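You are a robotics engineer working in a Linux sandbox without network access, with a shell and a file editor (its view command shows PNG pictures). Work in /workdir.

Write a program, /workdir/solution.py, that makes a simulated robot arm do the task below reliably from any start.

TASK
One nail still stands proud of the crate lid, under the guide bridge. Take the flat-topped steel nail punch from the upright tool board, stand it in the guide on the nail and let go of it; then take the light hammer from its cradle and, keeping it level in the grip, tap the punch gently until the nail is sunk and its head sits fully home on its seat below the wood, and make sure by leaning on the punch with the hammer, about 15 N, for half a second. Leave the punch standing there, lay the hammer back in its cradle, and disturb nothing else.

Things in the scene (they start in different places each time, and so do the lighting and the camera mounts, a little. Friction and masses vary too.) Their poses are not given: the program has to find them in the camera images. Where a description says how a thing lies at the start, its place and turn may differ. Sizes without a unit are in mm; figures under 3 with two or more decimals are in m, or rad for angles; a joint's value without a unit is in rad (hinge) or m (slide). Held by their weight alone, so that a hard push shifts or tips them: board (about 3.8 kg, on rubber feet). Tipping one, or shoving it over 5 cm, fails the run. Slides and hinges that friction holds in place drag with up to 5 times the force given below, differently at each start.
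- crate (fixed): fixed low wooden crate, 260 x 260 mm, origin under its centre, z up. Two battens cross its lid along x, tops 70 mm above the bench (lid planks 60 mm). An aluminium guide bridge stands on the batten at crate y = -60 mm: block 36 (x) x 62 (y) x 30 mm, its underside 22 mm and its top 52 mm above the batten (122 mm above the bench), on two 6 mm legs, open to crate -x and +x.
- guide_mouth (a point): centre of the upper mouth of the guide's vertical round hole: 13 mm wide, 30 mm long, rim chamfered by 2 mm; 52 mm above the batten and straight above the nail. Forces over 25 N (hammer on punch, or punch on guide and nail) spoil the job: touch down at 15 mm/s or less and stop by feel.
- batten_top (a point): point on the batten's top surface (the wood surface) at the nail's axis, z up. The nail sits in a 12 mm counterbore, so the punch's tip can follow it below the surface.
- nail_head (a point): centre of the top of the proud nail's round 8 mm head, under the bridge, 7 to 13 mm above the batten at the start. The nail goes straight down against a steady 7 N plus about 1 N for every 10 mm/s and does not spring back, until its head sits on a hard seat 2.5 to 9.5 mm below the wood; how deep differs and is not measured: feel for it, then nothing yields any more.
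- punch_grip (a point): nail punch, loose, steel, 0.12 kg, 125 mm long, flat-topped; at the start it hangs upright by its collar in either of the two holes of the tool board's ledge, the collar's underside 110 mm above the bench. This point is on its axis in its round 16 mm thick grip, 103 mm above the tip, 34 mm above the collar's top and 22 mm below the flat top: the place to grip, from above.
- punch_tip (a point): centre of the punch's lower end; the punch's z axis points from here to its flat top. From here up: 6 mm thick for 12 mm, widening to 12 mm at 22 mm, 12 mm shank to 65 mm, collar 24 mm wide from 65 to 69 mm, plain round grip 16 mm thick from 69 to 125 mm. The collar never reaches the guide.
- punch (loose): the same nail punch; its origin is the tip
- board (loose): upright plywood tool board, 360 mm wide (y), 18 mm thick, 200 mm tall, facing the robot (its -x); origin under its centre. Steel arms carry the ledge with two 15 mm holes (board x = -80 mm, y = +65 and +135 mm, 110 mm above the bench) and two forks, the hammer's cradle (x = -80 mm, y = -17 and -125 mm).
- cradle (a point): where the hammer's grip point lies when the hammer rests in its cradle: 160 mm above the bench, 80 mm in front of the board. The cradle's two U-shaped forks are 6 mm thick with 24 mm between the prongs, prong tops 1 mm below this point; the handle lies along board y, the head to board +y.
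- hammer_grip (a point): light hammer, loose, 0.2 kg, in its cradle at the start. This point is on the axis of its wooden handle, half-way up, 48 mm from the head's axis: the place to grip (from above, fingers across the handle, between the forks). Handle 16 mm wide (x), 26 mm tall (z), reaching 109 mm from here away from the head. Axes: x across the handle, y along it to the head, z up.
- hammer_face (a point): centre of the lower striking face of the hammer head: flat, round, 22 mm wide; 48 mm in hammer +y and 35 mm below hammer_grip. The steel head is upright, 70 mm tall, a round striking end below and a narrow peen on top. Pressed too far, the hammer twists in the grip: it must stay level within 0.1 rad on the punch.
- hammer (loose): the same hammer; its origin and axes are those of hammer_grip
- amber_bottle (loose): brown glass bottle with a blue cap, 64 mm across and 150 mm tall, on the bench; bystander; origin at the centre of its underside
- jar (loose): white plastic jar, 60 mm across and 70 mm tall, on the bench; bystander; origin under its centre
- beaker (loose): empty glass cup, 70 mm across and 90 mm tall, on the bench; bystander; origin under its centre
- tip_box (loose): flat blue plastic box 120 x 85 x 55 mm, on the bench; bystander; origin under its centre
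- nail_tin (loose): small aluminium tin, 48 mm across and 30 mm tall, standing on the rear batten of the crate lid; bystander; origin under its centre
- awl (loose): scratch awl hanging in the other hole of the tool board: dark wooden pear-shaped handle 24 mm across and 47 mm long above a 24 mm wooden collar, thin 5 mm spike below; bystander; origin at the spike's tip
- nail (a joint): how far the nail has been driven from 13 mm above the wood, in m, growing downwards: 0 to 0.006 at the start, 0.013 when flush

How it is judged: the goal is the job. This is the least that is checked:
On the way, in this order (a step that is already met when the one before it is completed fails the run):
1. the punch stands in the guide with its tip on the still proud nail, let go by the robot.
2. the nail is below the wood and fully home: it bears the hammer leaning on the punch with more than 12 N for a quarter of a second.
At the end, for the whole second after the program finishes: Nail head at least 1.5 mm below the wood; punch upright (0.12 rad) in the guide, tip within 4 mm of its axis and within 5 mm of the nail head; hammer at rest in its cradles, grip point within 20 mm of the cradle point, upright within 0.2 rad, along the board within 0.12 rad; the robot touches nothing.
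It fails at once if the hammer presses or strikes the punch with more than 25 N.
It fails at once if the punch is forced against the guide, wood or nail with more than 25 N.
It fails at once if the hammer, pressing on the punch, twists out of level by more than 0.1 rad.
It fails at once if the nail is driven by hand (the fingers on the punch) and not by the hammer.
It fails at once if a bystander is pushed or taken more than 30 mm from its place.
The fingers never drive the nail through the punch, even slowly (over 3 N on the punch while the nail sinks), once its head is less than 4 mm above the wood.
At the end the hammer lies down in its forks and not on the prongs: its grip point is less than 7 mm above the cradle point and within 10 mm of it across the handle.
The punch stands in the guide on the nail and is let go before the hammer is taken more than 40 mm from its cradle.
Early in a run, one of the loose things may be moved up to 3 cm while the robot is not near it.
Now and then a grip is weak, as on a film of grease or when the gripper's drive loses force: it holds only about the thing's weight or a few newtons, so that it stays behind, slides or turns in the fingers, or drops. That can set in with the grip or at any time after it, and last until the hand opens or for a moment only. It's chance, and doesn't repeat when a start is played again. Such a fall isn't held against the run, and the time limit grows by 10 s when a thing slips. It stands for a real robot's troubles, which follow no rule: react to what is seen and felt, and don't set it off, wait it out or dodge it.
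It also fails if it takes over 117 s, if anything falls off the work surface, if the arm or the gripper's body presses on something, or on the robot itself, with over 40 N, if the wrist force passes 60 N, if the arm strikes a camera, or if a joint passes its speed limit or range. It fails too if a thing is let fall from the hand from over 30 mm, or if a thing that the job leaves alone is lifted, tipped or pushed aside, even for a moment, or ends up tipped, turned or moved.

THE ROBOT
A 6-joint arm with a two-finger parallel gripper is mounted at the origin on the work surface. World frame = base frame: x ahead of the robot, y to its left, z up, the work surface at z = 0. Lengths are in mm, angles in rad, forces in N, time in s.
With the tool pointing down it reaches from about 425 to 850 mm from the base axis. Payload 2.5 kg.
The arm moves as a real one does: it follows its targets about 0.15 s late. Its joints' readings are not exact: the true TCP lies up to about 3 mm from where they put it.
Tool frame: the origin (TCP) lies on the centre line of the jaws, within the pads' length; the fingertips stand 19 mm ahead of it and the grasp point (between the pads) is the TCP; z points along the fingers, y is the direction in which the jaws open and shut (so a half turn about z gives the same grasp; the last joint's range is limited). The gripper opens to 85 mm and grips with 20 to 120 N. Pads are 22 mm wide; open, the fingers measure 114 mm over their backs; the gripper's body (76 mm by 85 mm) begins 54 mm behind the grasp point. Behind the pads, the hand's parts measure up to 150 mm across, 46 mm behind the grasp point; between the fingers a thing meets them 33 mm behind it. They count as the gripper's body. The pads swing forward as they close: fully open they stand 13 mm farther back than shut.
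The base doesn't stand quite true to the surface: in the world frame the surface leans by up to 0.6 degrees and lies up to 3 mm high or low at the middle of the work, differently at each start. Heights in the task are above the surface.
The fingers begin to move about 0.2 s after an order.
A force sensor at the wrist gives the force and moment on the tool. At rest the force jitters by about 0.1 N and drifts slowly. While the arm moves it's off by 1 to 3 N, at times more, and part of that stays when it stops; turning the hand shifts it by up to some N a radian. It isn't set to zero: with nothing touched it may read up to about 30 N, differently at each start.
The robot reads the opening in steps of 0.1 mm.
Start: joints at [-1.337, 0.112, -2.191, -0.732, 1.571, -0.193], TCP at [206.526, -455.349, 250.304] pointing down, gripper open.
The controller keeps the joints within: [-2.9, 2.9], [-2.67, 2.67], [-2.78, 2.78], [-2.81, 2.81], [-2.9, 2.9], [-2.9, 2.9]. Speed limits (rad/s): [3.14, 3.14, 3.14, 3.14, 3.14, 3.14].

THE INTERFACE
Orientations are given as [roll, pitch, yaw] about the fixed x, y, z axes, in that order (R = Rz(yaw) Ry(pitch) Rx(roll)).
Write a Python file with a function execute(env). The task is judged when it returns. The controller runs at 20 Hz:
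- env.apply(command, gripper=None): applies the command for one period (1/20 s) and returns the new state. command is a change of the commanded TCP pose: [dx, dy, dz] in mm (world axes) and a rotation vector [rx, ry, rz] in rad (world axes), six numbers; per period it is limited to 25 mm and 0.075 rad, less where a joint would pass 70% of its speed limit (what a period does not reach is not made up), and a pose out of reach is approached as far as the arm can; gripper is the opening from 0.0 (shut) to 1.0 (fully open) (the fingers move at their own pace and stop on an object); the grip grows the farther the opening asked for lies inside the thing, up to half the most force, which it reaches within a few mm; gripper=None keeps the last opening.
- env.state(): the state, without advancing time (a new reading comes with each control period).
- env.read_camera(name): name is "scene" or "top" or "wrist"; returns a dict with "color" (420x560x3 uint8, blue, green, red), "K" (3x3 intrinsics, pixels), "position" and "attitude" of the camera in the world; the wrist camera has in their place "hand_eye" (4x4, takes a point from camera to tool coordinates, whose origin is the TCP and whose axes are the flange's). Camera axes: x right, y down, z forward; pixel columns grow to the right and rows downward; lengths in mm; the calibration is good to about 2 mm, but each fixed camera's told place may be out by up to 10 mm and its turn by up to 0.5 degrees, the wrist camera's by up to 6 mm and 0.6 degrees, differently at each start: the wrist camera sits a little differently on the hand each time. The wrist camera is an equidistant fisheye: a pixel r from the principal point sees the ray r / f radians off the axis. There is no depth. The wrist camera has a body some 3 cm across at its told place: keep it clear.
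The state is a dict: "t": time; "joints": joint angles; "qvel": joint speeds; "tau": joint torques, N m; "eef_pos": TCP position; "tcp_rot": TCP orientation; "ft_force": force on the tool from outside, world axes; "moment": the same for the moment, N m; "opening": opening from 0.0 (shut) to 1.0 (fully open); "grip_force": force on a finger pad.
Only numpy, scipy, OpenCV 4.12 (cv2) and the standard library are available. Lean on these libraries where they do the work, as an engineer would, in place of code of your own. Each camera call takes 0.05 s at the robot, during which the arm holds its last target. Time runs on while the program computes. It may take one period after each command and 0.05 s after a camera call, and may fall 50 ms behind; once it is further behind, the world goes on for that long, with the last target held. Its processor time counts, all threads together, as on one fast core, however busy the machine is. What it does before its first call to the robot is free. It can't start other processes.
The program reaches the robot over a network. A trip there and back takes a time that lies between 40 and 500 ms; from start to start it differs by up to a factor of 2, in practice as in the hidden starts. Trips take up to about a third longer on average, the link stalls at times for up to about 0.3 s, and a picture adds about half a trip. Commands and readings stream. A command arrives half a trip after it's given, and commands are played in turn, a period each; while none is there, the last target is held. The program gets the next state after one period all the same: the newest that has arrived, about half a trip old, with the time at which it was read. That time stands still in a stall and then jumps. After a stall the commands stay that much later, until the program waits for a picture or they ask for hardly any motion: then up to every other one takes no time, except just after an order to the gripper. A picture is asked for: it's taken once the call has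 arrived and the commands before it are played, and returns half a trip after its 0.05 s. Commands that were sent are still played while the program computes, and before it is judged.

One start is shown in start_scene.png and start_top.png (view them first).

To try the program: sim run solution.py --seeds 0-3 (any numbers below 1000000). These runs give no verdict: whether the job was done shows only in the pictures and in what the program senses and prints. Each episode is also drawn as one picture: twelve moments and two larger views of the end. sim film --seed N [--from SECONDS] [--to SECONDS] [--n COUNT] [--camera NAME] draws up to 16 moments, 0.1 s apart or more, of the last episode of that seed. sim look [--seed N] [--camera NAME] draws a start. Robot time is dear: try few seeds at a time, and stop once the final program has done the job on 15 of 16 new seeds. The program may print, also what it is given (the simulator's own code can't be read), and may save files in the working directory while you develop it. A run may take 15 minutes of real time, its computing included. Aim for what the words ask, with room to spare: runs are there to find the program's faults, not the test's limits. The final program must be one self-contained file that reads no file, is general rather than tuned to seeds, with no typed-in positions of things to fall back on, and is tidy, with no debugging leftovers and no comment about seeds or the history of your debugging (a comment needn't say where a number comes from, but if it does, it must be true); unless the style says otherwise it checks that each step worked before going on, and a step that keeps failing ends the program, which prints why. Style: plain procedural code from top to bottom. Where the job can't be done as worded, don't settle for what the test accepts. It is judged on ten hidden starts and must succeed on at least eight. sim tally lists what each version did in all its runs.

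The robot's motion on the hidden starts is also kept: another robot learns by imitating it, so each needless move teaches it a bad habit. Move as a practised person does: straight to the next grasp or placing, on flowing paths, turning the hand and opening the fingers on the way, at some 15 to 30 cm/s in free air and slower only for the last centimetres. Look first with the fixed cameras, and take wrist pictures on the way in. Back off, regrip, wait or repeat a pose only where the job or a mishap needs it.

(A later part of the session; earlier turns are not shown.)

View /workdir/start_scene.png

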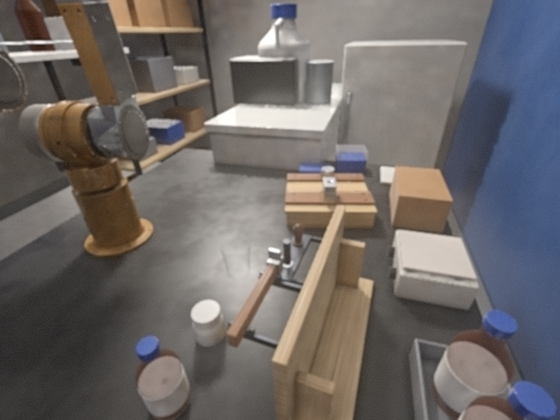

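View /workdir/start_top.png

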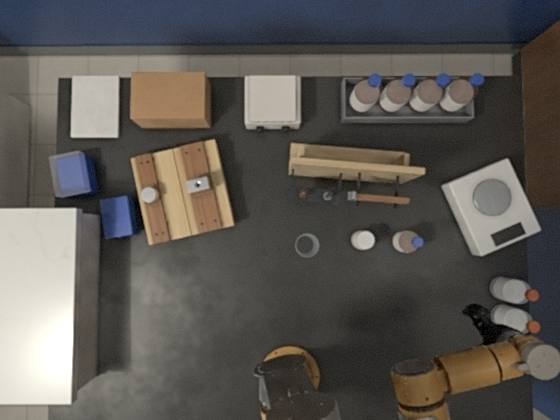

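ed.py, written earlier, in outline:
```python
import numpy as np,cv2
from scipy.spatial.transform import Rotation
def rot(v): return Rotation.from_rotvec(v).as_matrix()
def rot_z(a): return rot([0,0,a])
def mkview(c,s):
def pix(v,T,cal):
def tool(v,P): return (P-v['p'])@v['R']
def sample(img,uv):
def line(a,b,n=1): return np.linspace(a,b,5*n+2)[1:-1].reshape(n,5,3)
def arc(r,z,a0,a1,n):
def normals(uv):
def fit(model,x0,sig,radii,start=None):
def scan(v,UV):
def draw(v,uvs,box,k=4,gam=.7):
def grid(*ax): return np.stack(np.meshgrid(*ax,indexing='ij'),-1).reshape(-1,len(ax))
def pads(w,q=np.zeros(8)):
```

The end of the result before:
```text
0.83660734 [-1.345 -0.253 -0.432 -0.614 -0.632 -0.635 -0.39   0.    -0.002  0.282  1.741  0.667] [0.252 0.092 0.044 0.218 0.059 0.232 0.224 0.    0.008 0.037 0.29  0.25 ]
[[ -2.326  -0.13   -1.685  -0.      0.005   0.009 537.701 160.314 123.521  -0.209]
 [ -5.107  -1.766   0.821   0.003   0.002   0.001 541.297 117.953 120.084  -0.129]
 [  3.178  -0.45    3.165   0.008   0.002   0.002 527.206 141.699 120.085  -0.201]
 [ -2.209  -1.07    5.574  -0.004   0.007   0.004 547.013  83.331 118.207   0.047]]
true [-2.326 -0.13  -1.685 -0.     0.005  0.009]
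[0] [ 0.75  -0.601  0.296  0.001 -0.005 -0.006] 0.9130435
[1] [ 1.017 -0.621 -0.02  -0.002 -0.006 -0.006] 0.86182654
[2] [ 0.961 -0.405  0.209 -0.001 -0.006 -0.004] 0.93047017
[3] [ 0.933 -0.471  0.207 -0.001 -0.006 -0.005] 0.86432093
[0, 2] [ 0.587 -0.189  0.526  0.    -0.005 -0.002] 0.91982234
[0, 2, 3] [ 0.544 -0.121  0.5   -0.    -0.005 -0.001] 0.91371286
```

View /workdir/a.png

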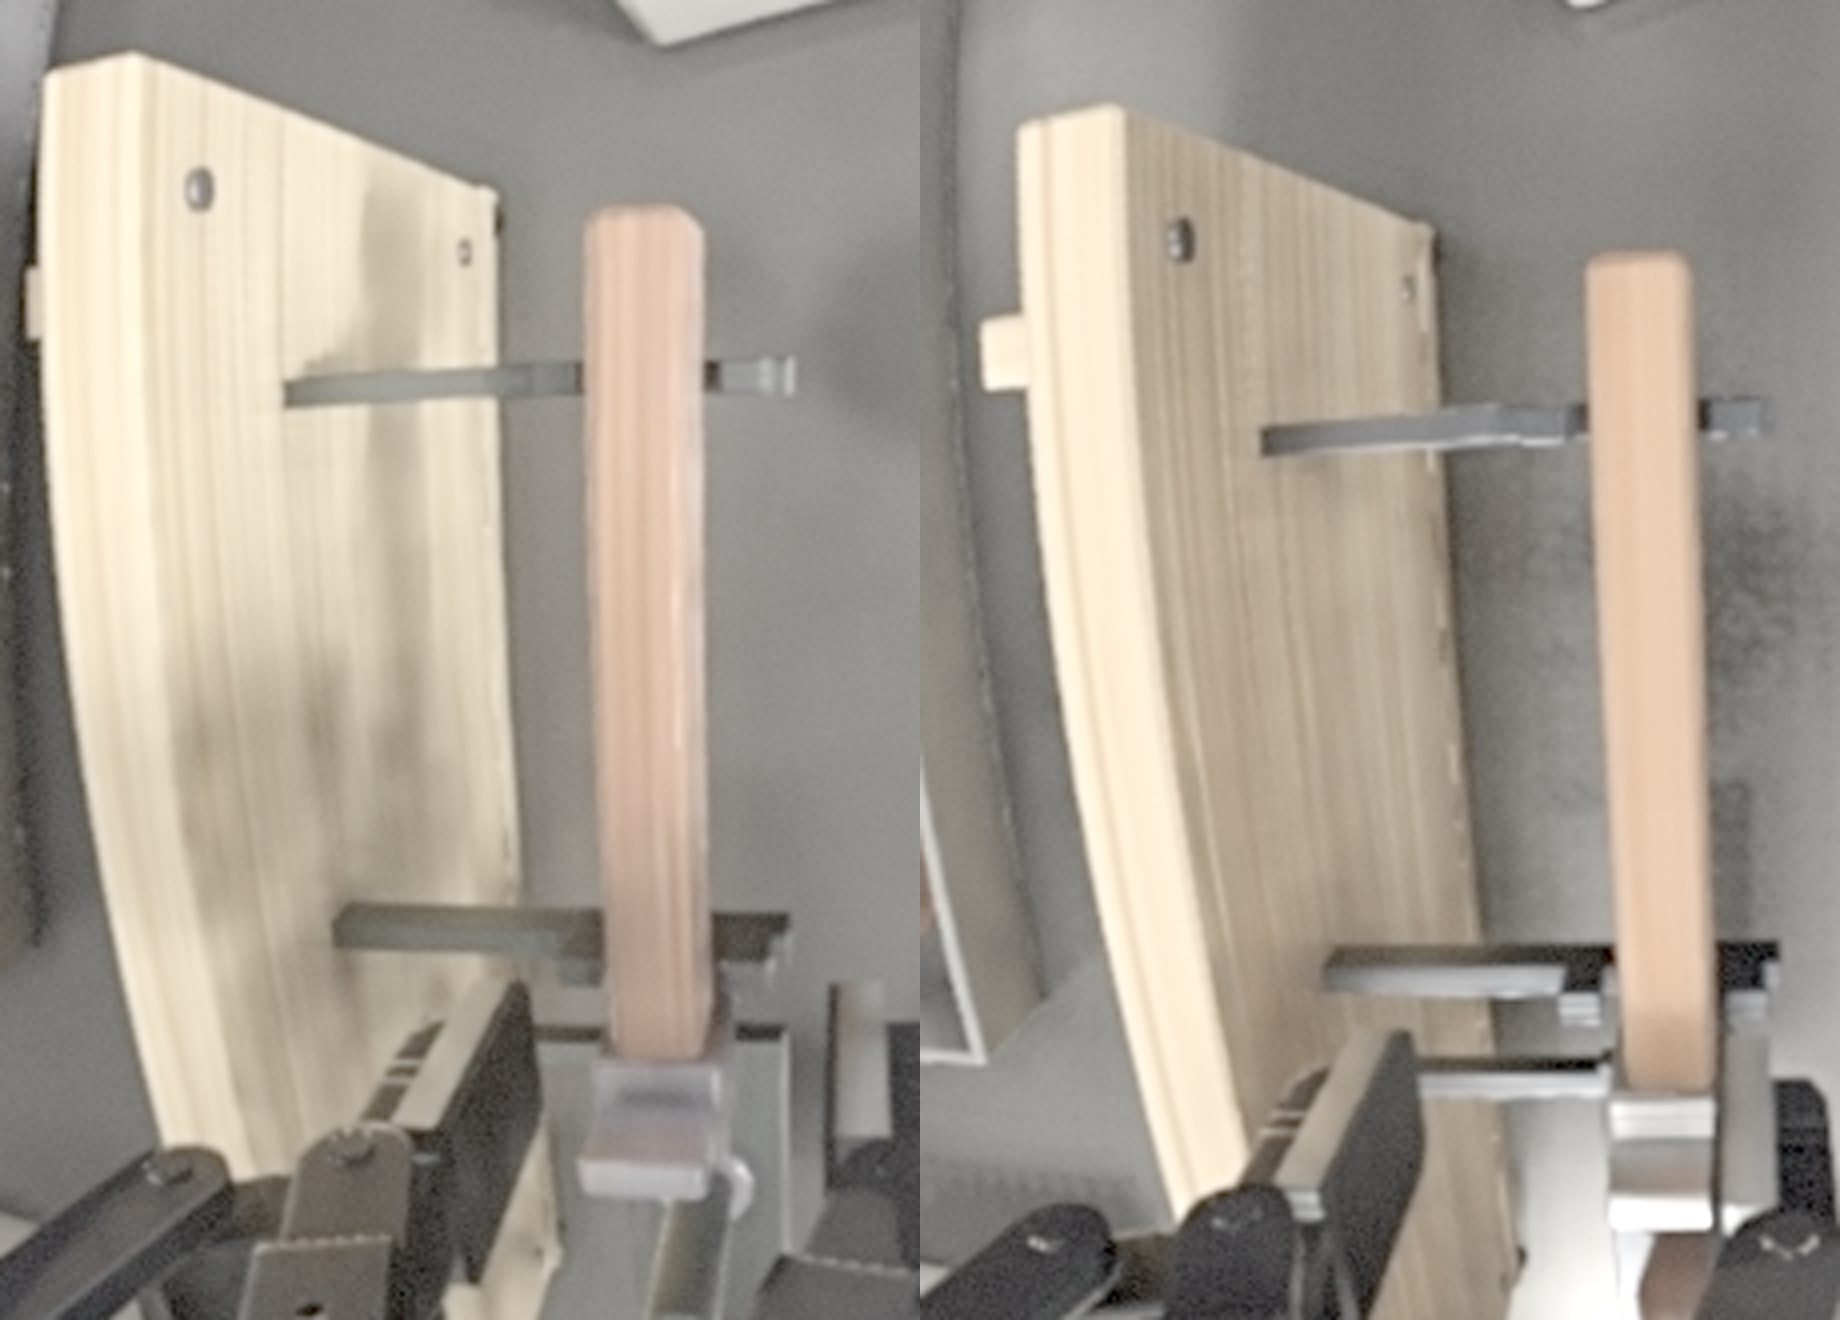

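```bash
cd /workdir; cat >> ed.py <<'E'
def pads(w):
    tip=17.7-.933*(56.9-np.sqrt(57.15**2-(w/2-4.9)**2));E=[]
    for s in (-1,1):
        a,m,b,c=s*(w/2+np.array([-.25,1.6,7.05,13.35]))
        E+=[line([10.4,m,tip-1],[10.4,m,tip-33],3),line([10.4,b,tip-1],[10.4,b,tip-33],3),line([10.4,m,tip],[10.4,b,tip]),line([6.4,c,tip-10],[6.4,c,tip-26],2)]
        if s>0:E+=[line([6.4,b+1,tip-3.4],[6.4,c-2,tip-3.4])]
        else:E+=[line([8,a,tip+.7],[-10,a,tip+.7],2),line([-9.3,a,tip],[-9.3,a,tip-30],2)]
    return np.concatenate(E)
_fit=fit
def calib(V):
    G=grid(*[np.arange(-9,9.1,1)]*2,np.arange(-6,6.1,2))
    s=sum(scan(v,pix(v,pads(v['w'])-G[:,None,None],np.zeros(6))) for v in V);c0=np.r_[G[s.argmax()],0,0,0]
    return fit(lambda x:[(v,pix(v,pads(v['w']),x)) for v in V],np.zeros(6),[4]*3+[.005]*3,(3,2,2),c0)[0]
E
cat > t4.py <<'E'
from ed import *
import pickle,glob
np.set_printoptions(precision=3,suppress=True,linewidth=200)
def board(q):
    E=[line([9,-175,200],[9,175,200],10),line([-9,-175,200],[-9,175,200],10),line([-9+q[0],-175,4],[-9+q[0],175,4],10),line([-9,-180,195],[-9,-180,30],4),line([-9,-180,200],[9,-180,200])]
    for y,z in((-125,144+q[1]),(-17,144+q[1]),(35+q[2],105+q[3])):
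        E+=[line([-11,y-3,z+q[4]],[-45,y-3,z+q[4]],2),line([-11,y+3,z+3],[-45,y+3,z+3],2)]
    return np.concatenate(E)
def hammer(q):
    return np.concatenate([line([8+q[5],-104,11],[8+q[5],32,11],8),line([-8-q[6],-104,-11],[-8-q[6],32,-11],8),line([-6,-109,12],[6,-109,12]),line([-6,36+q[7],13],[6,36+q[7],13])])
def punch(eye):
    a=np.arctan2(eye[1],eye[0]);n=np.array([-np.sin(a),np.cos(a),0])*8
    return np.concatenate([arc(12,69,a-1.9,a+1.9,6),arc(8,125,0,6.1,7),arc(8,69,a-1.2,a+1.2,2)]+[line(s*n+[0,0,72],s*n+[0,0,122],3) for s in(1,-1)])
def keep(v,P,cal):
    uv=pix(v,tool(v,P),cal);t=pix(v,np.array([[-9,-v['w']/2,16],[10,v['w']/2,16]]),cal)
    u,w=uv[...,0],uv[...,1]
    return ((u>4)&(u<555)&(w>4)&((w<t[1,1]-5)|((u>t[0,0]+3)&(u<t[1,0]-3)&(w<350)))).all(1)
S=[];x0=[];sig=[]
for f in sorted(glob.glob('d/q_*')):
    L,P,top,b,cr=pickle.load(open(f,'rb'));V=[mkview(c,s) for _,c,s in P];cal=calib(V[:4]);V=V[1:4]
    q=np.zeros(12);M=np.concatenate([board(q),hammer(q)+[-80,-43,160]]);v=V[1];M=M[keep(v,M@rot_z(b[2]).T+b[1],cal)]
    H=grid(np.arange(-30,30,1.5),np.arange(-30,30,1.5),[0])+b[1]
    best=max(((s:=scan(v,pix(v,tool(v,M@rot_z(y).T+H[:,None,None]),cal))).max(),y,s.argmax()) for y in b[2]+np.arange(-.06,.061,.02))
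    g=np.r_[H[best[2]],best[1]];print(g,b)
    r,gg,bb=[np.median(sample(v['raw'],pix(v,tool(v,(grid(*[np.arange(-4,5,2)]*2,[0])+[-80,y,150])@rot_z(g[3]).T+g[:3]),cal)[None]).astype(float)@[-1,0,1]) for y in (65,135,0)];print(r,gg)
    S.append((V,cal,65 if r<gg else 135));x0+=list(g)+[0]*5;sig+=[9,9,4,.1,2,3,.01,1,1]
def parts(x,k):
    V,cal,hy=S[k];y=x[12+9*k:];R=rot_z(y[3])
    for v in V:
        p=np.array([-80+y[7],hy+y[8],45]);eye=(v['p']+v['R']@v['he'][:3,3]-y[:3])@R-p
        yield v,np.concatenate([board(x),hammer(x)@rot_z(y[6]).T+[-80+y[4],-43+y[5],160],punch(eye)+p])@R.T+y[:3]
x=st=np.r_[np.zeros(12),x0]
for it in range(2):
    K=[[keep(v,P,S[k][1]) for v,P in parts(x,k)] for k in range(4)]
    model=lambda x:[(v,pix(v,tool(v,P[m]),S[k][1])) for k in range(4) for (v,P),m in zip(parts(x,k),K[k])]
    x,q,sd,res=fit(model,st,[3,3,5,3,3,1,1,2,1,1,1,1]+sig,(6,4,3,2,2),x)
print(q,x[:12],sd[:12]);print(x[12:].reshape(-1,9))
O=[draw(v,[u],(70,0,230,340),2) for v,u in model(x)]
cv2.imwrite('a.png',np.vstack([np.hstack([O[i] for i in (0,1,2,5)]),np.hstack([O[i] for i in (6,7,8,11)])]))
E
python3 t4.py
```

View /workdir/a.png

```text
[ 622.696 -259.176    0.       0.13 ] (np.float64(1.742691198728999), array([ 607.696, -251.676,    0.   ]), np.float64(0.1499999999999999))
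1.0 29.0
[ 611.253 -182.531    0.       0.05 ] (np.float64(1.4463885845891713), array([ 603.753, -175.031,    0.   ]), np.float64(0.04999999999999982))
1.0 28.0
[ 641.   -238.5     0.      0.02] (np.float64(1.6707883227790103), array([ 650., -240.,    0.]), np.float64(-1.1102230246251565e-16))
35.0 1.0
[ 622.961 -238.449    0.      -0.03 ] (np.float64(1.5777284002570366), array([ 622.961, -241.449,    0.   ]), np.float64(-0.0500000000000001))
31.0 2.0
0.77030396 [-0.316  0.684  0.613  2.436  3.133 -0.069 -0.015  1.227  0.     0.     0.     0.   ] [0.121 0.457 0.171 0.813 0.494 0.58  0.581 0.202 1.    1.    1.    1.   ]
[[ 621.073 -259.726    2.738    0.125    1.555    5.537    0.001    1.411    5.908]
 [ 613.016 -182.283   -5.798    0.043   -0.555    4.444    0.002    0.061    6.054]
 [ 641.737 -238.076   -4.98     0.02    -1.071   -0.388    0.004   -0.577    1.158]
 [ 624.059 -238.941   -5.872   -0.034   -0.158    3.929    0.005   -0.698    5.887]]
```

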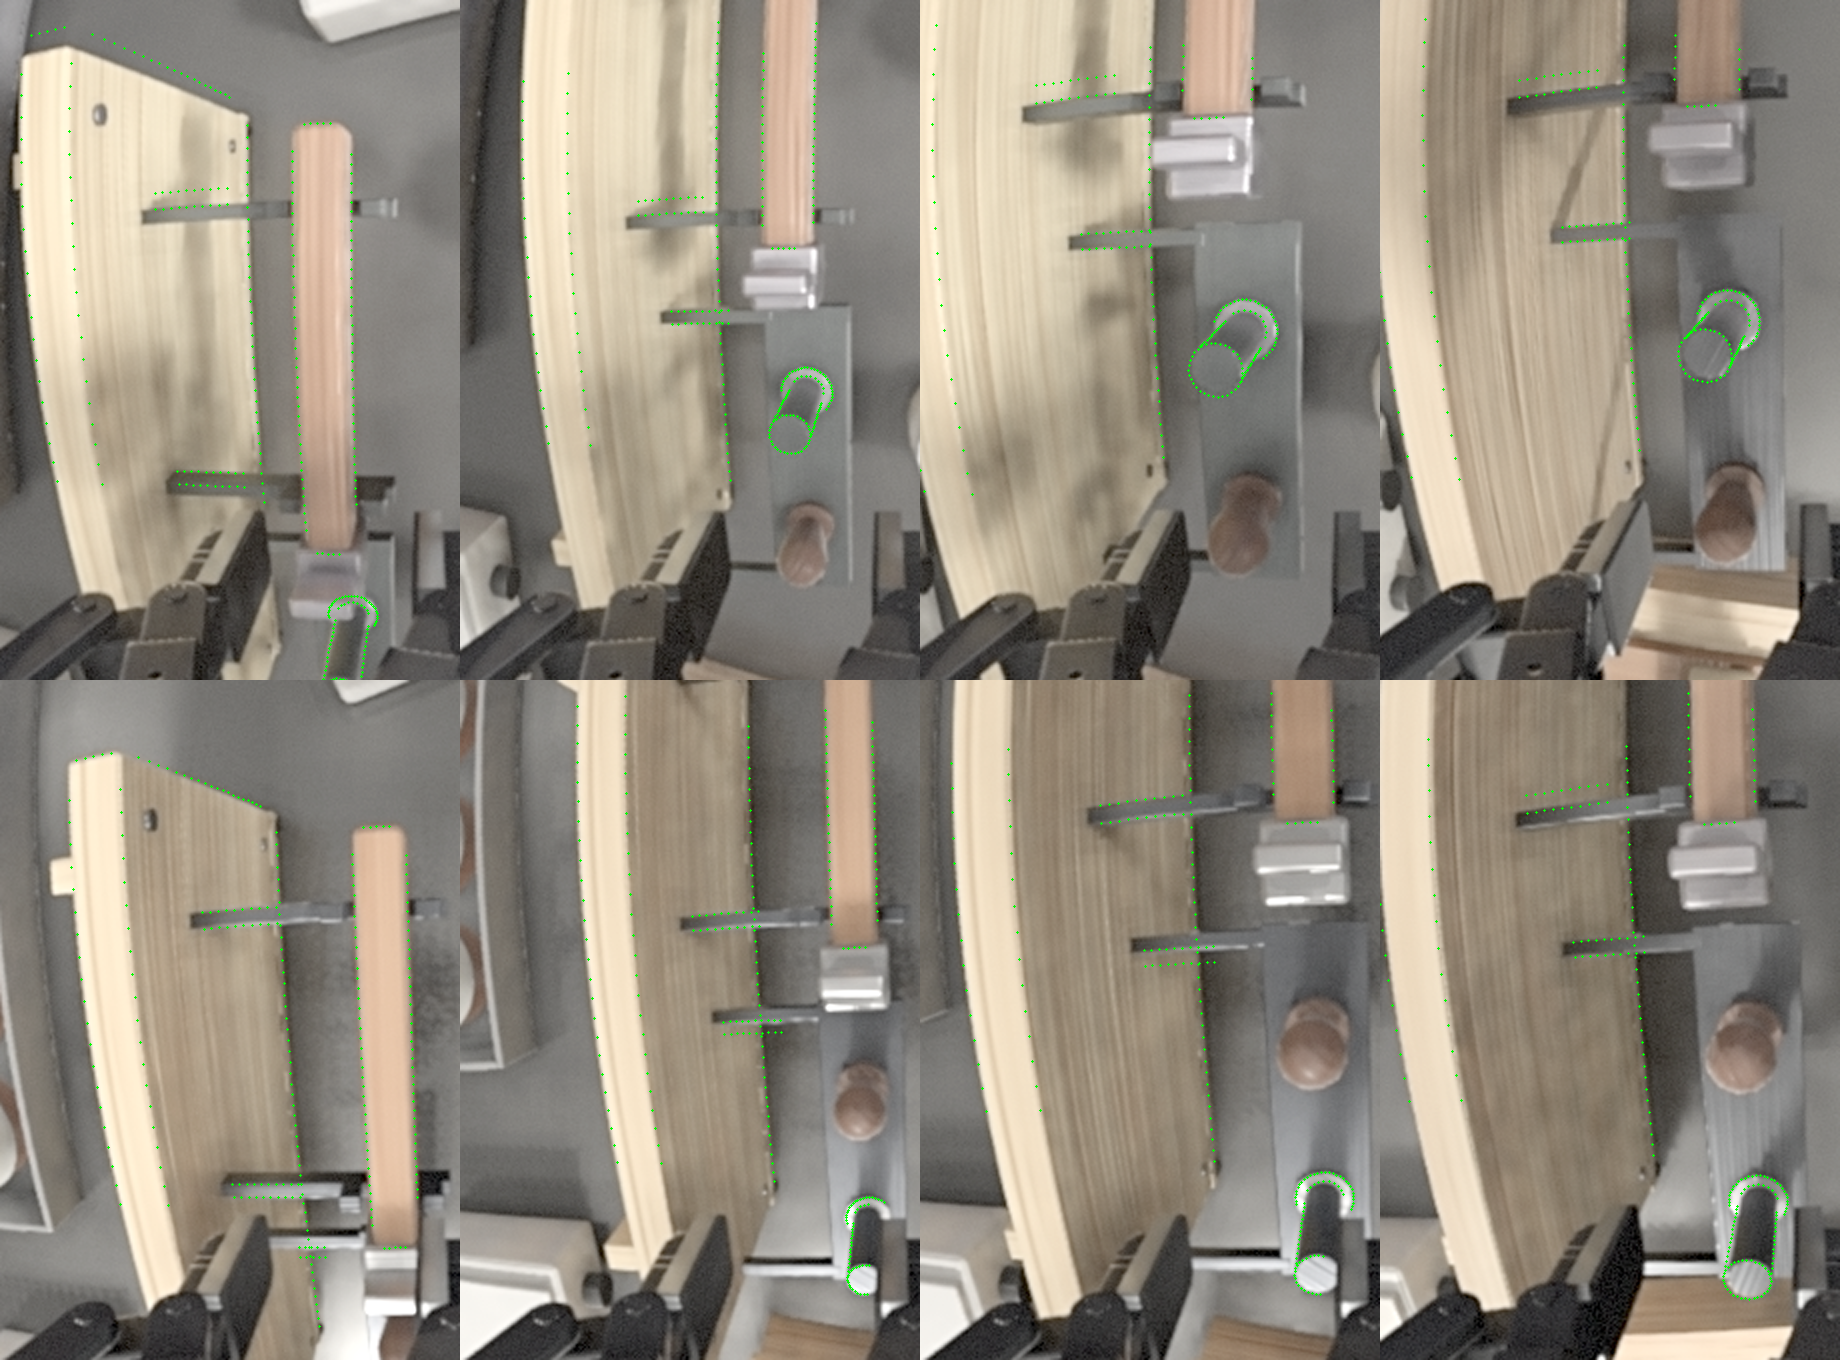

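```bash
cd /workdir; cat > p1.py <<'E'
"""Sink a nail with a punch and a light hammer.

Lengths are in mm, angles in rad, forces in N.  A flat pose is [x, y, z, yaw].
"""
import cv2
import numpy as np
from scipy.spatial.transform import Rotation

DT = 0.05
START_TCP = (206.526, -455.349, 250.304)
START_YAW = -1.144
UP = np.array([0.0, 0.0, 1.0])
STROKE = 85.0                    # the gripper's full opening
OPEN = 38.0                      # clears the tools without nearing the board
CRADLE = (-80.0, -45.0, 160.0)   # in the board's frame
HOLES = ((-80.0, 65.0, 45.0), (-80.0, 135.0, 45.0))  # tip of a hanging punch
GUIDE_HEIGHT = 122.0
PUNCH_LENGTH = 125.0
PUNCH_GRIP = 105.0               # above the tip
FACE = (0.0, 48.0, -35.0)        # in the hammer's frame


# ---------------------------------------------------------------- geometry

def turn(rotvec):
    return Rotation.from_rotvec(rotvec).as_matrix()


def place(points, pose):
    """Points of a thing's own frame, in the frame its flat pose is given in."""
    return np.asarray(points) @ turn(pose[3] * UP).T + pose[:3]


def pointing_down(yaw):
    """Hand orientation for a thing turned by yaw: jaws along its x, camera on its -y side."""
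    return Rotation.from_euler("xyz", [np.pi, 0, yaw - np.pi / 2]).as_matrix()


def grid(*axes):
    return np.stack(np.meshgrid(*axes, indexing="ij"), -1).reshape(-1, len(axes))


def line(a, b, pieces=1):
    """A straight edge, as pieces of five points each."""
    return np.linspace(a, b, 5 * pieces + 2)[1:-1].reshape(pieces, 5, 3)


def arc(radius, z, middle, half_angle, pieces):
    a = middle + np.linspace(-half_angle, half_angle, 5 * pieces).reshape(pieces, 5)
    return np.stack([radius * np.cos(a), radius * np.sin(a), np.full_like(a, z)], -1)


# ---------------------------------------------------------------- shapes

def pad_edges(gap):
    """Edges of the finger pads that the wrist camera sees, in the tool frame."""
    tip = 17.7 - 0.933 * (56.9 - np.sqrt(57.15 ** 2 - (gap / 2 - 4.9) ** 2))
    edges = []
    for side in (-1, 1):
        face, rubber, pad, back = side * (gap / 2 + np.array([-0.25, 1.6, 7.05, 13.35]))
        edges += [line([10.4, rubber, tip - 1], [10.4, rubber, tip - 33], 3),
                  line([10.4, pad, tip - 1], [10.4, pad, tip - 33], 3),
                  line([10.4, rubber, tip], [10.4, pad, tip]),
                  line([6.4, back, tip - 10], [6.4, back, tip - 26], 2)]
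        if side > 0:
            edges += [line([6.4, pad + 1, tip - 3.4], [6.4, back - 2, tip - 3.4])]
        else:
            edges += [line([8, face, tip + 0.7], [-10, face, tip + 0.7], 2),
                      line([-9.3, face, tip], [-9.3, face, tip - 30], 2)]
    return np.concatenate(edges)


def punch_edges(eye, hanging):
    """Outline of the punch in its own frame, seen from the point eye."""
    near = np.arctan2(eye[1], eye[0])
    across = np.array([-np.sin(near), np.cos(near), 0])
    if hanging:
        edges = [arc(12, 69, near, 1.9, 6), arc(8, 69, near, 1.2, 2), arc(8, 125, near, 3.05, 7)]
        flanks = [(8, 72, 8, 122, 3)]
    else:
        edges = [arc(12, 65, near, 1.3, 4), arc(8, 69, near, 1.2, 3), arc(3, 0, near, 1.1, 2),
                 arc(8, 125, near, 1.0, 2)]
        flanks = [(3, 1, 3, 9, 1), (3.6, 14, 6, 22, 1), (6, 23, 6, 42, 2), (8, 70, 8, 84, 1)]
    for r0, z0, r1, z1, pieces in flanks:
        edges += [line(s * r0 * across + z0 * UP, s * r1 * across + z1 * UP, pieces) for s in (-1, 1)]
    return np.concatenate(edges)


BOARD_EDGES = np.concatenate(
    [line([x, -175, z], [x, 175, z], 10) for x, z in ((9, 200), (-9, 200), (-9.3, 4))]
    + [line([-9, -180, 195], [-9, -180, 30], 4), line([-9, -180, 200], [9, -180, 200])]
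    + [line([-11, y + dy, z], [-45, y + dy, z], 2)
       for y, z in ((-125, 147), (-17, 147), (32, 110)) for dy in (-3, 3)])
HAMMER_EDGES = np.concatenate(
    [line([8, -104, 11], [8, 32, 11], 9), line([-8, -104, -11], [-8, 32, -11], 9)]
    + [line([x, y, 12.5], [x + 6, y, 12.5]) for x in (-6, 0) for y in (-109, 37)])
GUIDE_EDGES = np.concatenate(
    [line([x, -30, 0], [x, 30, 0], 4) for x in (-18, 18)]
    + [line([-17, y, 0], [17, y, 0], 3) for y in (-31, 31)])

# Level patches (z, x from, x to, y from, y to, weight): wood counts for a pose where weight > 0.
BOARD_PATCHES = [(200, -9, 9, -180, 180, 1), (200, -9, 9, 185, 200, -0.2),
                 (200, -9, 9, -200, -185, -0.2), (173, -88, -72, -152, -10, 1),
                 (173, -69, -57, -152, -10, -0.5), (173, -105, -93, -152, -10, -0.5),
                 (173, -88, -72, -175, -157, -0.3), (173, -88, -72, -6, 14, -0.3)]
GUIDE_PATCHES = [(122, -18, 18, -31, 31, -1), (122, -30, 30, -43, 43, 0.8)]
LID_PATCH = [(65, -90, 90, -60, 180, 1)]


# ---------------------------------------------------------------- cameras

def fixed_view(env, name):
    shot = env.read_camera(name)
    return {"color": shot["color"], "K": shot["K"], "fisheye": False, "eye": shot["position"],
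            "axes": Rotation.from_euler("xyz", shot["attitude"]).as_matrix()}


def mounted(view, mount):
    """The wrist view with its camera placed by the mount correction (shift, rotation vector)."""
    told = view["hand_eye"]
    return dict(view, eye=view["tcp"] + view["hand"] @ (told[:3, 3] + mount[:3]),
                axes=view["hand"] @ turn(mount[3:]) @ told[:3, :3])


def wrist_view(robot, settle=3):
    hold(robot, settle)
    shot = robot["env"].read_camera("wrist")
    state = robot["state"] = robot["env"].state()
    view = {"color": shot["color"], "K": shot["K"], "fisheye": True, "hand_eye": shot["hand_eye"],
            "smooth": np.sqrt(255 * cv2.GaussianBlur(shot["color"].astype("f4"), (0, 0), 0.7)),
            "tcp": state["eef_pos"], "gap": STROKE * state["opening"],
            "hand": Rotation.from_euler("xyz", state["tcp_rot"]).as_matrix()}
    return mounted(view, robot["mount"])


def from_tool(view, points):
    return points @ view["hand"].T + view["tcp"]


def project(view, points):
    c = (points - view["eye"]) @ view["axes"]
    off_axis = np.hypot(c[..., 0], c[..., 1]) + 1e-9
    scale = np.arctan2(off_axis, c[..., 2]) / off_axis if view["fisheye"] else 1 / c[..., 2]
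    return c[..., :2] * scale[..., None] * np.diag(view["K"])[:2] + view["K"][:2, 2]


def sample(image, pixels):
    flat = pixels.astype("f4").reshape(len(pixels), -1, 2)
    values = cv2.remap(image, flat, None, cv2.INTER_LINEAR, borderMode=cv2.BORDER_REPLICATE)
    return values.reshape(pixels.shape[:-1] + image.shape[2:])


def in_sight(view, edges):
    """Which pieces of edge lie inside the wrist picture and are not behind the hand."""
    half = view["gap"] / 2
    left, right = project(view, from_tool(view, np.array([[-9, -half, 16], [10, half, 16]])))
    u, v = np.moveaxis(project(view, edges), -1, 0)
    between_fingers = (u > left[0] + 3) & (u < right[0] - 3) & (v < right[1] + 75)
    inside = (u > 4) & (u < view["color"].shape[1] - 5) & (v > 4)
    return (inside & ((v < right[1] - 5) | between_fingers)).all(1)


# ---------------------------------------------------------------- finding things

def search_patches(view, patches, centre, span, yaws, cell):
    """Coarse search by wood colour round centre.  Returns the best flat pose and its score."""
    blue, _, red = cv2.split(view["color"].astype("f4"))
    wood = np.clip((red - blue - 15) / 45, 0, 1)
    inner = int(span / cell)
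    outer = inner + int(np.abs(np.array(patches)[:, 1:5]).max() / cell) + 2
    axis, size = np.arange(-outer, outer + 1) * cell, 2 * inner + 1
    plane = grid(axis, axis, [0.0]).reshape(len(axis), len(axis), 3)
    best, best_score = None, -np.inf
    for yaw in yaws:
        points = place(plane, [centre[0], centre[1], 0, yaw])
        sums = {z: cv2.integral(sample(wood, project(view, points + z * UP)))
                for z in {patch[0] for patch in patches}}
        score = 0
        for z, *bounds, weight in patches:
            x0, x1, y0, y1 = (outer - inner + int(b // cell) + 1 for b in bounds)
            rows = sums[z][x1:x1 + size] - sums[z][x0:x0 + size]
            score += weight * (rows[:, y1:y1 + size] - rows[:, y0:y0 + size]) / ((x1 - x0) * (y1 - y0))
        i, j = np.unravel_index(score.argmax(), score.shape)
        if score[i, j] > best_score:
            best, best_score = np.r_[points[outer - inner + i, outer - inner + j], yaw], score[i, j]
    return best, best_score


def edge_normals(pixels):
    along = np.gradient(pixels, axis=-2)
    return along[..., ::-1] * [1, -1] / (np.linalg.norm(along, axis=-1, keepdims=True) + 1e-9)


def edge_contrast(view, candidates):
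    """How well each candidate set of edges (world points) lies on edges of the picture, 0 to 1."""
    pixels = project(view, candidates)
    normals = edge_normals(pixels[len(pixels) // 2])
    step = sample(view["smooth"], pixels + normals) - sample(view["smooth"], pixels - normals)
    contrast = np.linalg.norm(step.mean(-2), axis=-1)
    return (contrast / (contrast + 15)).mean(-1)


def nearest_edges(view, pixels, reach):
    """For each piece: the distance along its normal to the picture's edge, and a weight."""
    offsets = np.arange(-reach - 1, reach + 1.1, 0.5)
    probes = pixels[:, :, None] + edge_normals(pixels)[:, :, None] * offsets[:, None]
    profile = sample(view["smooth"], probes).mean(1)
    slope = np.linalg.norm(profile[:, 2:] - profile[:, :-2], axis=-1)
    before, at, after, offsets = slope[:, :-2], slope[:, 1:-1], slope[:, 2:], offsets[2:-2]
    merit = (at >= before) * (at > after) * np.sqrt(at) * np.exp(-0.7 * (offsets / reach) ** 2)
    pick = np.arange(len(merit)), merit.argmax(1)
    fine = np.clip((before - after) / (before - 2 * at + after - 1e-6), -1, 1)[pick] / 4
    return offsets[pick[1]] + fine, np.clip((at[pick] - 2) / 8, 0, 1) * (merit[pick] > 0)


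def fit_edges(model, expected, spread, reaches, start=None):
    """Robust fit of model(x) = [(view, world edges), ...] to the pictures, with a prior on x.

    Returns x and the share of the edges that were found where the model puts them.
    """
    def pixels_of(x):
        return np.concatenate([project(view, edges) for view, edges in model(x)])

    x, spread = np.array(expected if start is None else start, float), np.array(spread, float)
    for reach in reaches:
        found = [nearest_edges(view, project(view, edges), reach) for view, edges in model(x)]
        offset, weight = np.concatenate(found, axis=1)
        pixels = pixels_of(x)
        normals = edge_normals(pixels)
        jacobian = np.stack([((pixels_of(x + 0.01 * d) - pixels) * normals).sum(-1).mean(1) / 0.01
                             for d in np.diag(spread)], 1)
        change = np.zeros(len(x))
        for scale in (reach, reach / 2, reach / 4 + 0.2, reach / 6 + 0.3, reach / 6 + 0.3):
            trust = 4 * weight / (1 + ((offset - jacobian @ change) / scale) ** 2)
            change = np.linalg.solve(jacobian.T @ (jacobian * trust[:, None]) + np.eye(len(x)),
                                     jacobian.T @ (trust * offset) + (expected - x) / spread)
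        x = x + change * spread
    return x, np.mean(weight * (np.abs(offset - jacobian @ change) < 1))


def calibrate_mount(robot, views):
    """Find how the wrist camera really sits on the hand, from where it sees the finger pads."""
    pads = [from_tool(view, pad_edges(view["gap"])) for view in views]
    start = robot["mount"]
    if not start.any():
        shifts = grid(np.arange(-8.0, 8.1), np.arange(-8.0, 8.1), np.arange(-6.0, 6.1, 3))
        contrast = sum(edge_contrast(mounted(view, start), edges - (shifts @ view["hand"].T)[:, None, None])
                       for view, edges in zip(views, pads))
        start = np.r_[shifts[contrast.argmax()], 0, 0, 0]
    robot["mount"], quality = fit_edges(
        lambda x: [(mounted(view, x), edges) for view, edges in zip(views, pads)],
        np.zeros(6), [4, 4, 4, 0.005, 0.005, 0.005], (3, 2, 2), start)
    require(quality > 0.4, "the wrist camera does not see the fingers")
    return [mounted(view, robot["mount"]) for view in views]


def fit_board(views, board):
    """Flat poses of the board and of the hammer in its cradle, and the quality of the fit."""
    def hammer_pose(x):
        return np.r_[place(np.add(CRADLE, [x[4], x[5], 0]), x), x[3] + x[6]]

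    def edges(x):
        return np.concatenate([place(BOARD_EDGES, x), place(HAMMER_EDGES, hammer_pose(x))])

    def model(x):
        world = edges(x)
        return [(view, world[mask]) for view, mask in zip(views, seen)]

    start = np.r_[board, 0, 0, 0]
    seen = [in_sight(view, edges(start)) for view in views]
    shifts = grid(np.arange(-4.0, 4.1), np.arange(-6.0, 6.1, 1.5), np.arange(-6.0, 6.1, 3))
    contrast = edge_contrast(views[-1], edges(start)[seen[-1]] + shifts[:, None, None])
    start[:3] += shifts[contrast.argmax()]
    x, quality = fit_edges(model, np.r_[board, 0, 0, 0], [10, 10, 4, 0.05, 2, 2, 0.01], (5, 3, 2, 2), start)
    return x[:4], hammer_pose(x), quality


def fit_hanging_punch(view, tip):
    """Tip of the punch that hangs or stands near tip, and the quality of the fit."""
    edges = punch_edges(view["eye"] - tip, hanging=True)
    shifts = grid(np.arange(-5, 5.1, 0.5), np.arange(-5, 5.1, 0.5), [0])
    start = tip + shifts[edge_contrast(view, edges + (tip + shifts)[:, None, None]).argmax()]
    return fit_edges(lambda x: [(view, edges + x)], tip, [4, 4, 1], (2, 2), start)


def is_wooden(view, point):
    spots = point + grid(np.arange(-4, 5, 2), np.arange(-4, 5, 2), [0])
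    blue, _, red = np.median(sample(view["color"], project(view, spots)[None])[0], axis=0)
    return red - blue > 0.12 * (red + blue)


def fit_guide(views, guide):
    x, quality = fit_edges(lambda x: [(view, place(GUIDE_EDGES, x)) for view in views],
                           guide, [5, 5, 3, 0.1], (5, 3, 2, 2))
    return x, quality


def held_punch_axes(grip):
    """The punch's axes in the tool frame; grip = [tip x, y, z, lean about tool x, y]."""
    return turn([grip[3], grip[4], 0]) @ np.diag([1.0, -1.0, -1.0])


def fit_held_punch(views):
    """Where the punch is in the fingers: [tip x, y, z, lean about tool x, y] and the fit's quality."""
    eye = (views[0]["eye"] - views[0]["tcp"]) @ views[0]["hand"]
    edges = punch_edges(eye * [1, -1, -1], hanging=False)

    def grip_of(x):
        return np.r_[x[:3] - held_punch_axes(x) @ (PUNCH_GRIP * UP), x[3:]]

    def model(x):
        grip = grip_of(x)
        return [(view, from_tool(view, edges @ held_punch_axes(grip).T + grip[:3])) for view in views]

    view = views[-1]
    shifts = grid(np.arange(-4.0, 4.1), np.arange(-1, 1.1, 0.5), np.arange(-4.0, 34, 1.5))
    contrast = edge_contrast(view, model(np.zeros(5))[-1][1] + (shifts @ view["hand"].T)[:, None, None])
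    start = np.r_[shifts[contrast.argmax()], 0, 0]
    x, quality = fit_edges(model, np.r_[0, 0, start[2], 0, 0], [2, 0.7, 5, 0.01, 0.02], (3, 2, 2), start)
    return grip_of(x), quality


def held_hammer_points(points, grip):
    """Hammer points in the tool frame; grip = [grip point x, y, z, twist about the jaws' axis]."""
    return np.asarray(points) @ pointing_down(0) @ turn([0, grip[3], 0]).T + grip[:3]


def fit_held_hammer(view):
    """Where the hammer is in the fingers: [grip point x, y, z, twist] and the fit's quality."""
    edges = HAMMER_EDGES[HAMMER_EDGES[:, 2, 1] < -15]

    def model(x):
        return [(view, from_tool(view, held_hammer_points(edges, x)))]

    tries = grid(np.arange(-6.0, 6.1, 2), [0], np.arange(-3.0, 16, 3), np.arange(-0.1, 0.5, 0.025))
    contrast = edge_contrast(view, np.stack([model(x)[0][1] for x in tries]))
    return fit_edges(model, np.zeros(4), [3, 0.7, 3, 0.1], (4, 3, 2), tries[contrast.argmax()])


# ---------------------------------------------------------------- moving

def require(condition, reason):
    if not condition:
        raise RuntimeError(reason)


def step(robot, shift=(0, 0, 0), spin=(0, 0, 0), gap=None):
    """One control period; keeps track of the commanded pose."""
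    robot["pos"] = robot["pos"] + shift
    robot["hand"] = turn(spin) @ robot["hand"]
    robot["state"] = robot["env"].apply(np.r_[shift, spin], None if gap is None else gap / STROKE)


def hold(robot, periods, gap=None):
    """Stay put; returns the mean force read meanwhile."""
    forces = [robot["state"]["ft_force"]]
    for _ in range(periods):
        step(robot, gap=gap)
        forces.append(robot["state"]["ft_force"])
    return np.mean(forces, axis=0)


def finger_gap(robot):
    return STROKE * robot["state"]["opening"]


def move(robot, legs, hand=None, gap=None, blend=0.4, stop=None):
    """Flow through legs = [(point, speed), ...]; the hand turns on the longest leg.

    Corners, start and end are rounded over blend seconds.  Returns False if stop() ended it early.
    """
    points = np.array([robot["pos"]] + [point for point, _ in legs])
    lengths = np.linalg.norm(np.diff(points, axis=0), axis=1)
    spins = np.zeros((len(legs), 3))
    if hand is not None:
        spins[lengths.argmax()] = Rotation.from_matrix(hand @ robot["hand"].T).as_rotvec()
    steps = []
    for shift, spin, length, (_, speed) in zip(np.diff(points, axis=0), spins, lengths, legs):
        periods = max(1, int(np.ceil(max(length / speed, np.linalg.norm(spin) / 0.9) / DT)))
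        steps += [np.r_[shift, spin] / periods] * periods
    window = np.hanning(int(blend / DT) + 2)[1:-1]
    for command in np.apply_along_axis(np.convolve, 0, np.array(steps), window / window.sum()):
        step(robot, command[:3], command[3:], gap)
        gap = None
        if stop is not None and stop():
            return False
    return True


def close_fingers(robot, width):
    """Grip firmly; True if the fingers stopped on something of that width."""
    step(robot, gap=0)
    gaps = []
    while len(gaps) < 30 and not (len(gaps) > 4 and gaps[-1] < OPEN - 8 and gaps[-4] - gaps[-1] < 0.3):
        step(robot)
        gaps.append(finger_gap(robot))
    return abs(gaps[-1] - width) < 3


def open_fingers(robot):
    step(robot, gap=OPEN)
    for _ in range(30):
        step(robot)
        if finger_gap(robot) > OPEN - 14:
            return
    raise RuntimeError("the fingers do not open")

E
cat > p2.py <<'E'

def execute(env):
    np.set_printoptions(precision=3,suppress=True,linewidth=200)
    robot = {"env": env, "state": env.state(), "pos": np.array(START_TCP), "mount": np.zeros(6),
             "hand": pointing_down(START_YAW + np.pi / 2)}
    top = fixed_view(env, "top")
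    first = wrist_view(robot, 0)
    board, s1 = search_patches(top, BOARD_PATCHES, (600, 0), 350, np.arange(-0.5, 0.51, 0.05), 5)
    guide, s2 = search_patches(top, GUIDE_PATCHES + LID_PATCH, (550, 0), 400, np.arange(-0.7, 0.71, 0.1), 5)
    print(board,s1,guide,s2)
    move(robot, [(place([-80, 0, 300], board), 280)], pointing_down(board[3]), OPEN, .6)
    views = calibrate_mount(robot, [first, wrist_view(robot)])
    board, s = search_patches(views[1], BOARD_PATCHES, board, 50, board[3] + np.arange(-0.15, 0.16, 0.025), 2.5)
    print(board,s,robot['mount'])
    board, hammer, q = fit_board(views[1:], board); print(board,hammer,q)
    hole = HOLES[int(is_wooden(views[1], place(HOLES[0], board) + 105 * UP))]
    move(robot, [(place(hole, board) + 170 * UP, 200)], pointing_down(board[3]))
    views = calibrate_mount(robot, views + [wrist_view(robot)])
    board, hammer, q = fit_board(views[1:], board); print(board,hammer,q,robot['mount'])
    tip, q = fit_hanging_punch(views[2], place(hole, board)); print(tip, tip-place(hole,board), q)
    move(robot, [(tip + 145 * UP, 120), (tip + PUNCH_GRIP * UP, 80)], blend=.3)
    hold(robot,2)
    print('closed', close_fingers(robot, 16), finger_gap(robot), robot['state']['t'])
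    over = guide[:3] + (GUIDE_HEIGHT + PUNCH_GRIP + 45) * UP
    move(robot, [(robot['pos'] + 60 * UP, 120), (robot['pos'] + 165 * UP, 220), (over + 35 * UP, 250), (over, 150)])
    v1 = wrist_view(robot)
    guide, s = search_patches(v1, GUIDE_PATCHES, guide, 30, guide[3] + np.arange(-0.4, 0.41, 0.05), 1.5)
    guide, q = fit_guide([v1], guide + [0, 0, GUIDE_HEIGHT, 0]); print('guide',guide,s,q)
    grip, q = fit_held_punch([v1]); print('grip',grip,q)
    move(robot, [(guide[:3] + 10 * UP - robot['hand'] @ grip[:3], 80)], blend=.3)
    v2 = wrist_view(robot, 4)
    guide, q = fit_guide([v1, v2], guide); print('guide',guide,q)
    grip, q = fit_held_punch([v1, v2]); print('grip',grip,q)
    zero = hold(robot, 2)
    mouth = guide[:3] - robot['hand'] @ grip[:3]
    move(robot, [(mouth + 3 * UP, 25), (mouth - 14 * UP, 25)], blend=.2)
    while True:
        f = robot['state']['ft_force'] - zero; depth = mouth[2] - robot['pos'][2]
        if depth>50 or f[2] > (2.5 if depth > 35 else 6): break
        side = np.clip(.03 * np.sign(f[:2]) * np.maximum(abs(f[:2]) - .7, 0), -.15, .15)
        step(robot, np.r_[side, -DT * (8 if depth < 35 else 2.5)])
    print('contact', depth, f, robot['pos'] - mouth, robot['state']['t'])
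    hold(robot, 12)
    punch_top = robot['state']['eef_pos'] + robot['hand'] @ grip[:3] + PUNCH_LENGTH * UP
    open_fingers(robot)
    move(robot, [(robot['pos'] + 75 * UP, 150), (hammer[:3] + 90 * UP, 250)], pointing_down(hammer[3]))
    board, hammer, q = fit_board([wrist_view(robot)], board); print(board,hammer,q)
    move(robot, [(hammer[:3] + 45 * UP, 150), (hammer[:3], 80)], pointing_down(hammer[3]), blend=.3)
    hold(robot,2)
    print('closed', close_fingers(robot, 16), finger_gap(robot), robot['state']['t'])
    over = punch_top - turn(hammer[3] * UP) @ FACE + 25 * UP
    move(robot, [(robot['pos'] + 25 * UP, 80), (robot['pos'] + 110 * UP, 200), (over, 250)])
    grip, q = fit_held_hammer(wrist_view(robot)); print('hgrip', grip, q)
    zero = hold(robot, 2)
    touch = punch_top - robot['hand'] @ held_hammer_points(FACE, grip)
    move(robot, [(touch + 5 * UP, 50)], blend=.3)
    while True:
        f = robot['state']['ft_force'] - zero; depth = touch[2] - robot['pos'][2]
        if depth>34 or f[2] > 13: break
        step(robot, [0,0,-DT*3])
    print('seat', depth, f, robot['state']['t'])
    hold(robot, 30)
    grip, q = fit_held_hammer(wrist_view(robot,0)); print('hgrip', grip, q)
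    for i in range(50): step(robot,[0,0,.15])
    grip, q = fit_held_hammer(wrist_view(robot,0)); print('hgrip', grip, q)
    z=robot['pos'].copy();z[2]=275
    move(robot, [(z, 150), (hammer[:3] + 110 * UP, 250), (hammer[:3] + 22 * UP, 150),(hammer[:3] + 3 * UP, 40)])
    zero = hold(robot, 6)
    for i in range(40):
        step(robot,[0,0,-.2])
        if robot['state']['ft_force'][2]-zero[2]>2.5: break
    print('down',robot['pos']-hammer[:3]); hold(robot,6)
    open_fingers(robot)
    move(robot, [(robot['pos'] + 70 * UP, 150)])
    wrist_view(robot)
E
cat > wrap.py <<'E'

import pickle as _pk
_execute = execute
class _Env:
    def __init__(s, env): s.e=env; s.L=[]; s.P=[]; s.c=np.array(START_TCP)
    def state(s): return s.e.state()
    def apply(s, c, g=None):
        st=s.e.apply(c,g); s.c=s.c+c[:3]; s.L.append((s.c,st,g)); return st
    def read_camera(s, n):
        c=s.e.read_camera(n); s.P.append((n,c,s.e.state())); return c
def execute(env):
    e=_Env(env)
    try: _execute(e)
    finally:
        k=int(abs(e.P[0][1]['position'][0])*1000); print('LOG',k)
        _pk.dump((e.L,e.P),open('/workdir/d/r_%d.pkl'%k,'wb'))
E
cat p1.py p2.py wrap.py > dev.py; sim run dev.py --seeds 2
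```

```text
seed 2: ran (49.83 s, 0.33 s of it while the program computed)
  peaks (forces smoothed over 0.04 s; joint_speed as a share of its limit): {'wrist_N': 14.86, 'joint_speed': 0.26}
  printed:
    [ 650. -240.    0.   -0.] 1.6587530061182953 [535.874 140.447   0.     -0.3  ] 1.212934606125952
    [ 639.941 -237.751    0.       0.025] 1.40295260538384 [ 3.274 -1.098  2.971  0.004  0.002 -0.   ]
    [ 642.381 -238.298   -5.284    0.018] [ 561.917 -282.261  154.716    0.022] 0.8937286981220903
    [ 642.54  -238.235   -5.999    0.02 ] [ 562.098 -282.252  154.001    0.022] 0.8518907929721632 [ 3.303 -1.017  3.04   0.005  0.002 -0.001]
    [ 559.325 -102.445   37.949] [-0.48   2.448 -1.052] 0.9273420487131391
    closed True 14.451990632318502 7.0833
    guide [526.689 140.781 124.686  -0.214] 0.3681697869976469 0.6479939286197934
    grip [ -0.893  -0.572 104.785  -0.     -0.002] 0.8095238095238095
    guide [528.178 142.995 113.207  -0.206] 0.5357142857142857
    grip [ -1.065  -0.627 107.237  -0.004   0.012] 0.9463168325878325
    contact 42.07500000000036 [-0.441 -0.     2.941] [ -0.      0.808 -42.075] 18.4417
    [ 642.492 -238.088   -5.113    0.022] [ 562.189 -284.233  154.887    0.023] 0.8088884094976029
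    closed True 15.240281030444965 24.7167
    hgrip [-0.604 -0.843  4.594 -0.014] 0.9282936453819275
    seat 19.00000000000088 [-2.618 -0.491 13.175] 36.5917
    hgrip [-0.818 -0.727  2.339 -0.036] 0.9138527257101876
    hgrip [-2.755 -0.72   3.568 -0.02 ] 0.7659717415060315
    down [ 0. -0. -2.]
    LOG 429948
seed 2 drawn, picture: /workdir/pics/film_7_2.png
1 run
```

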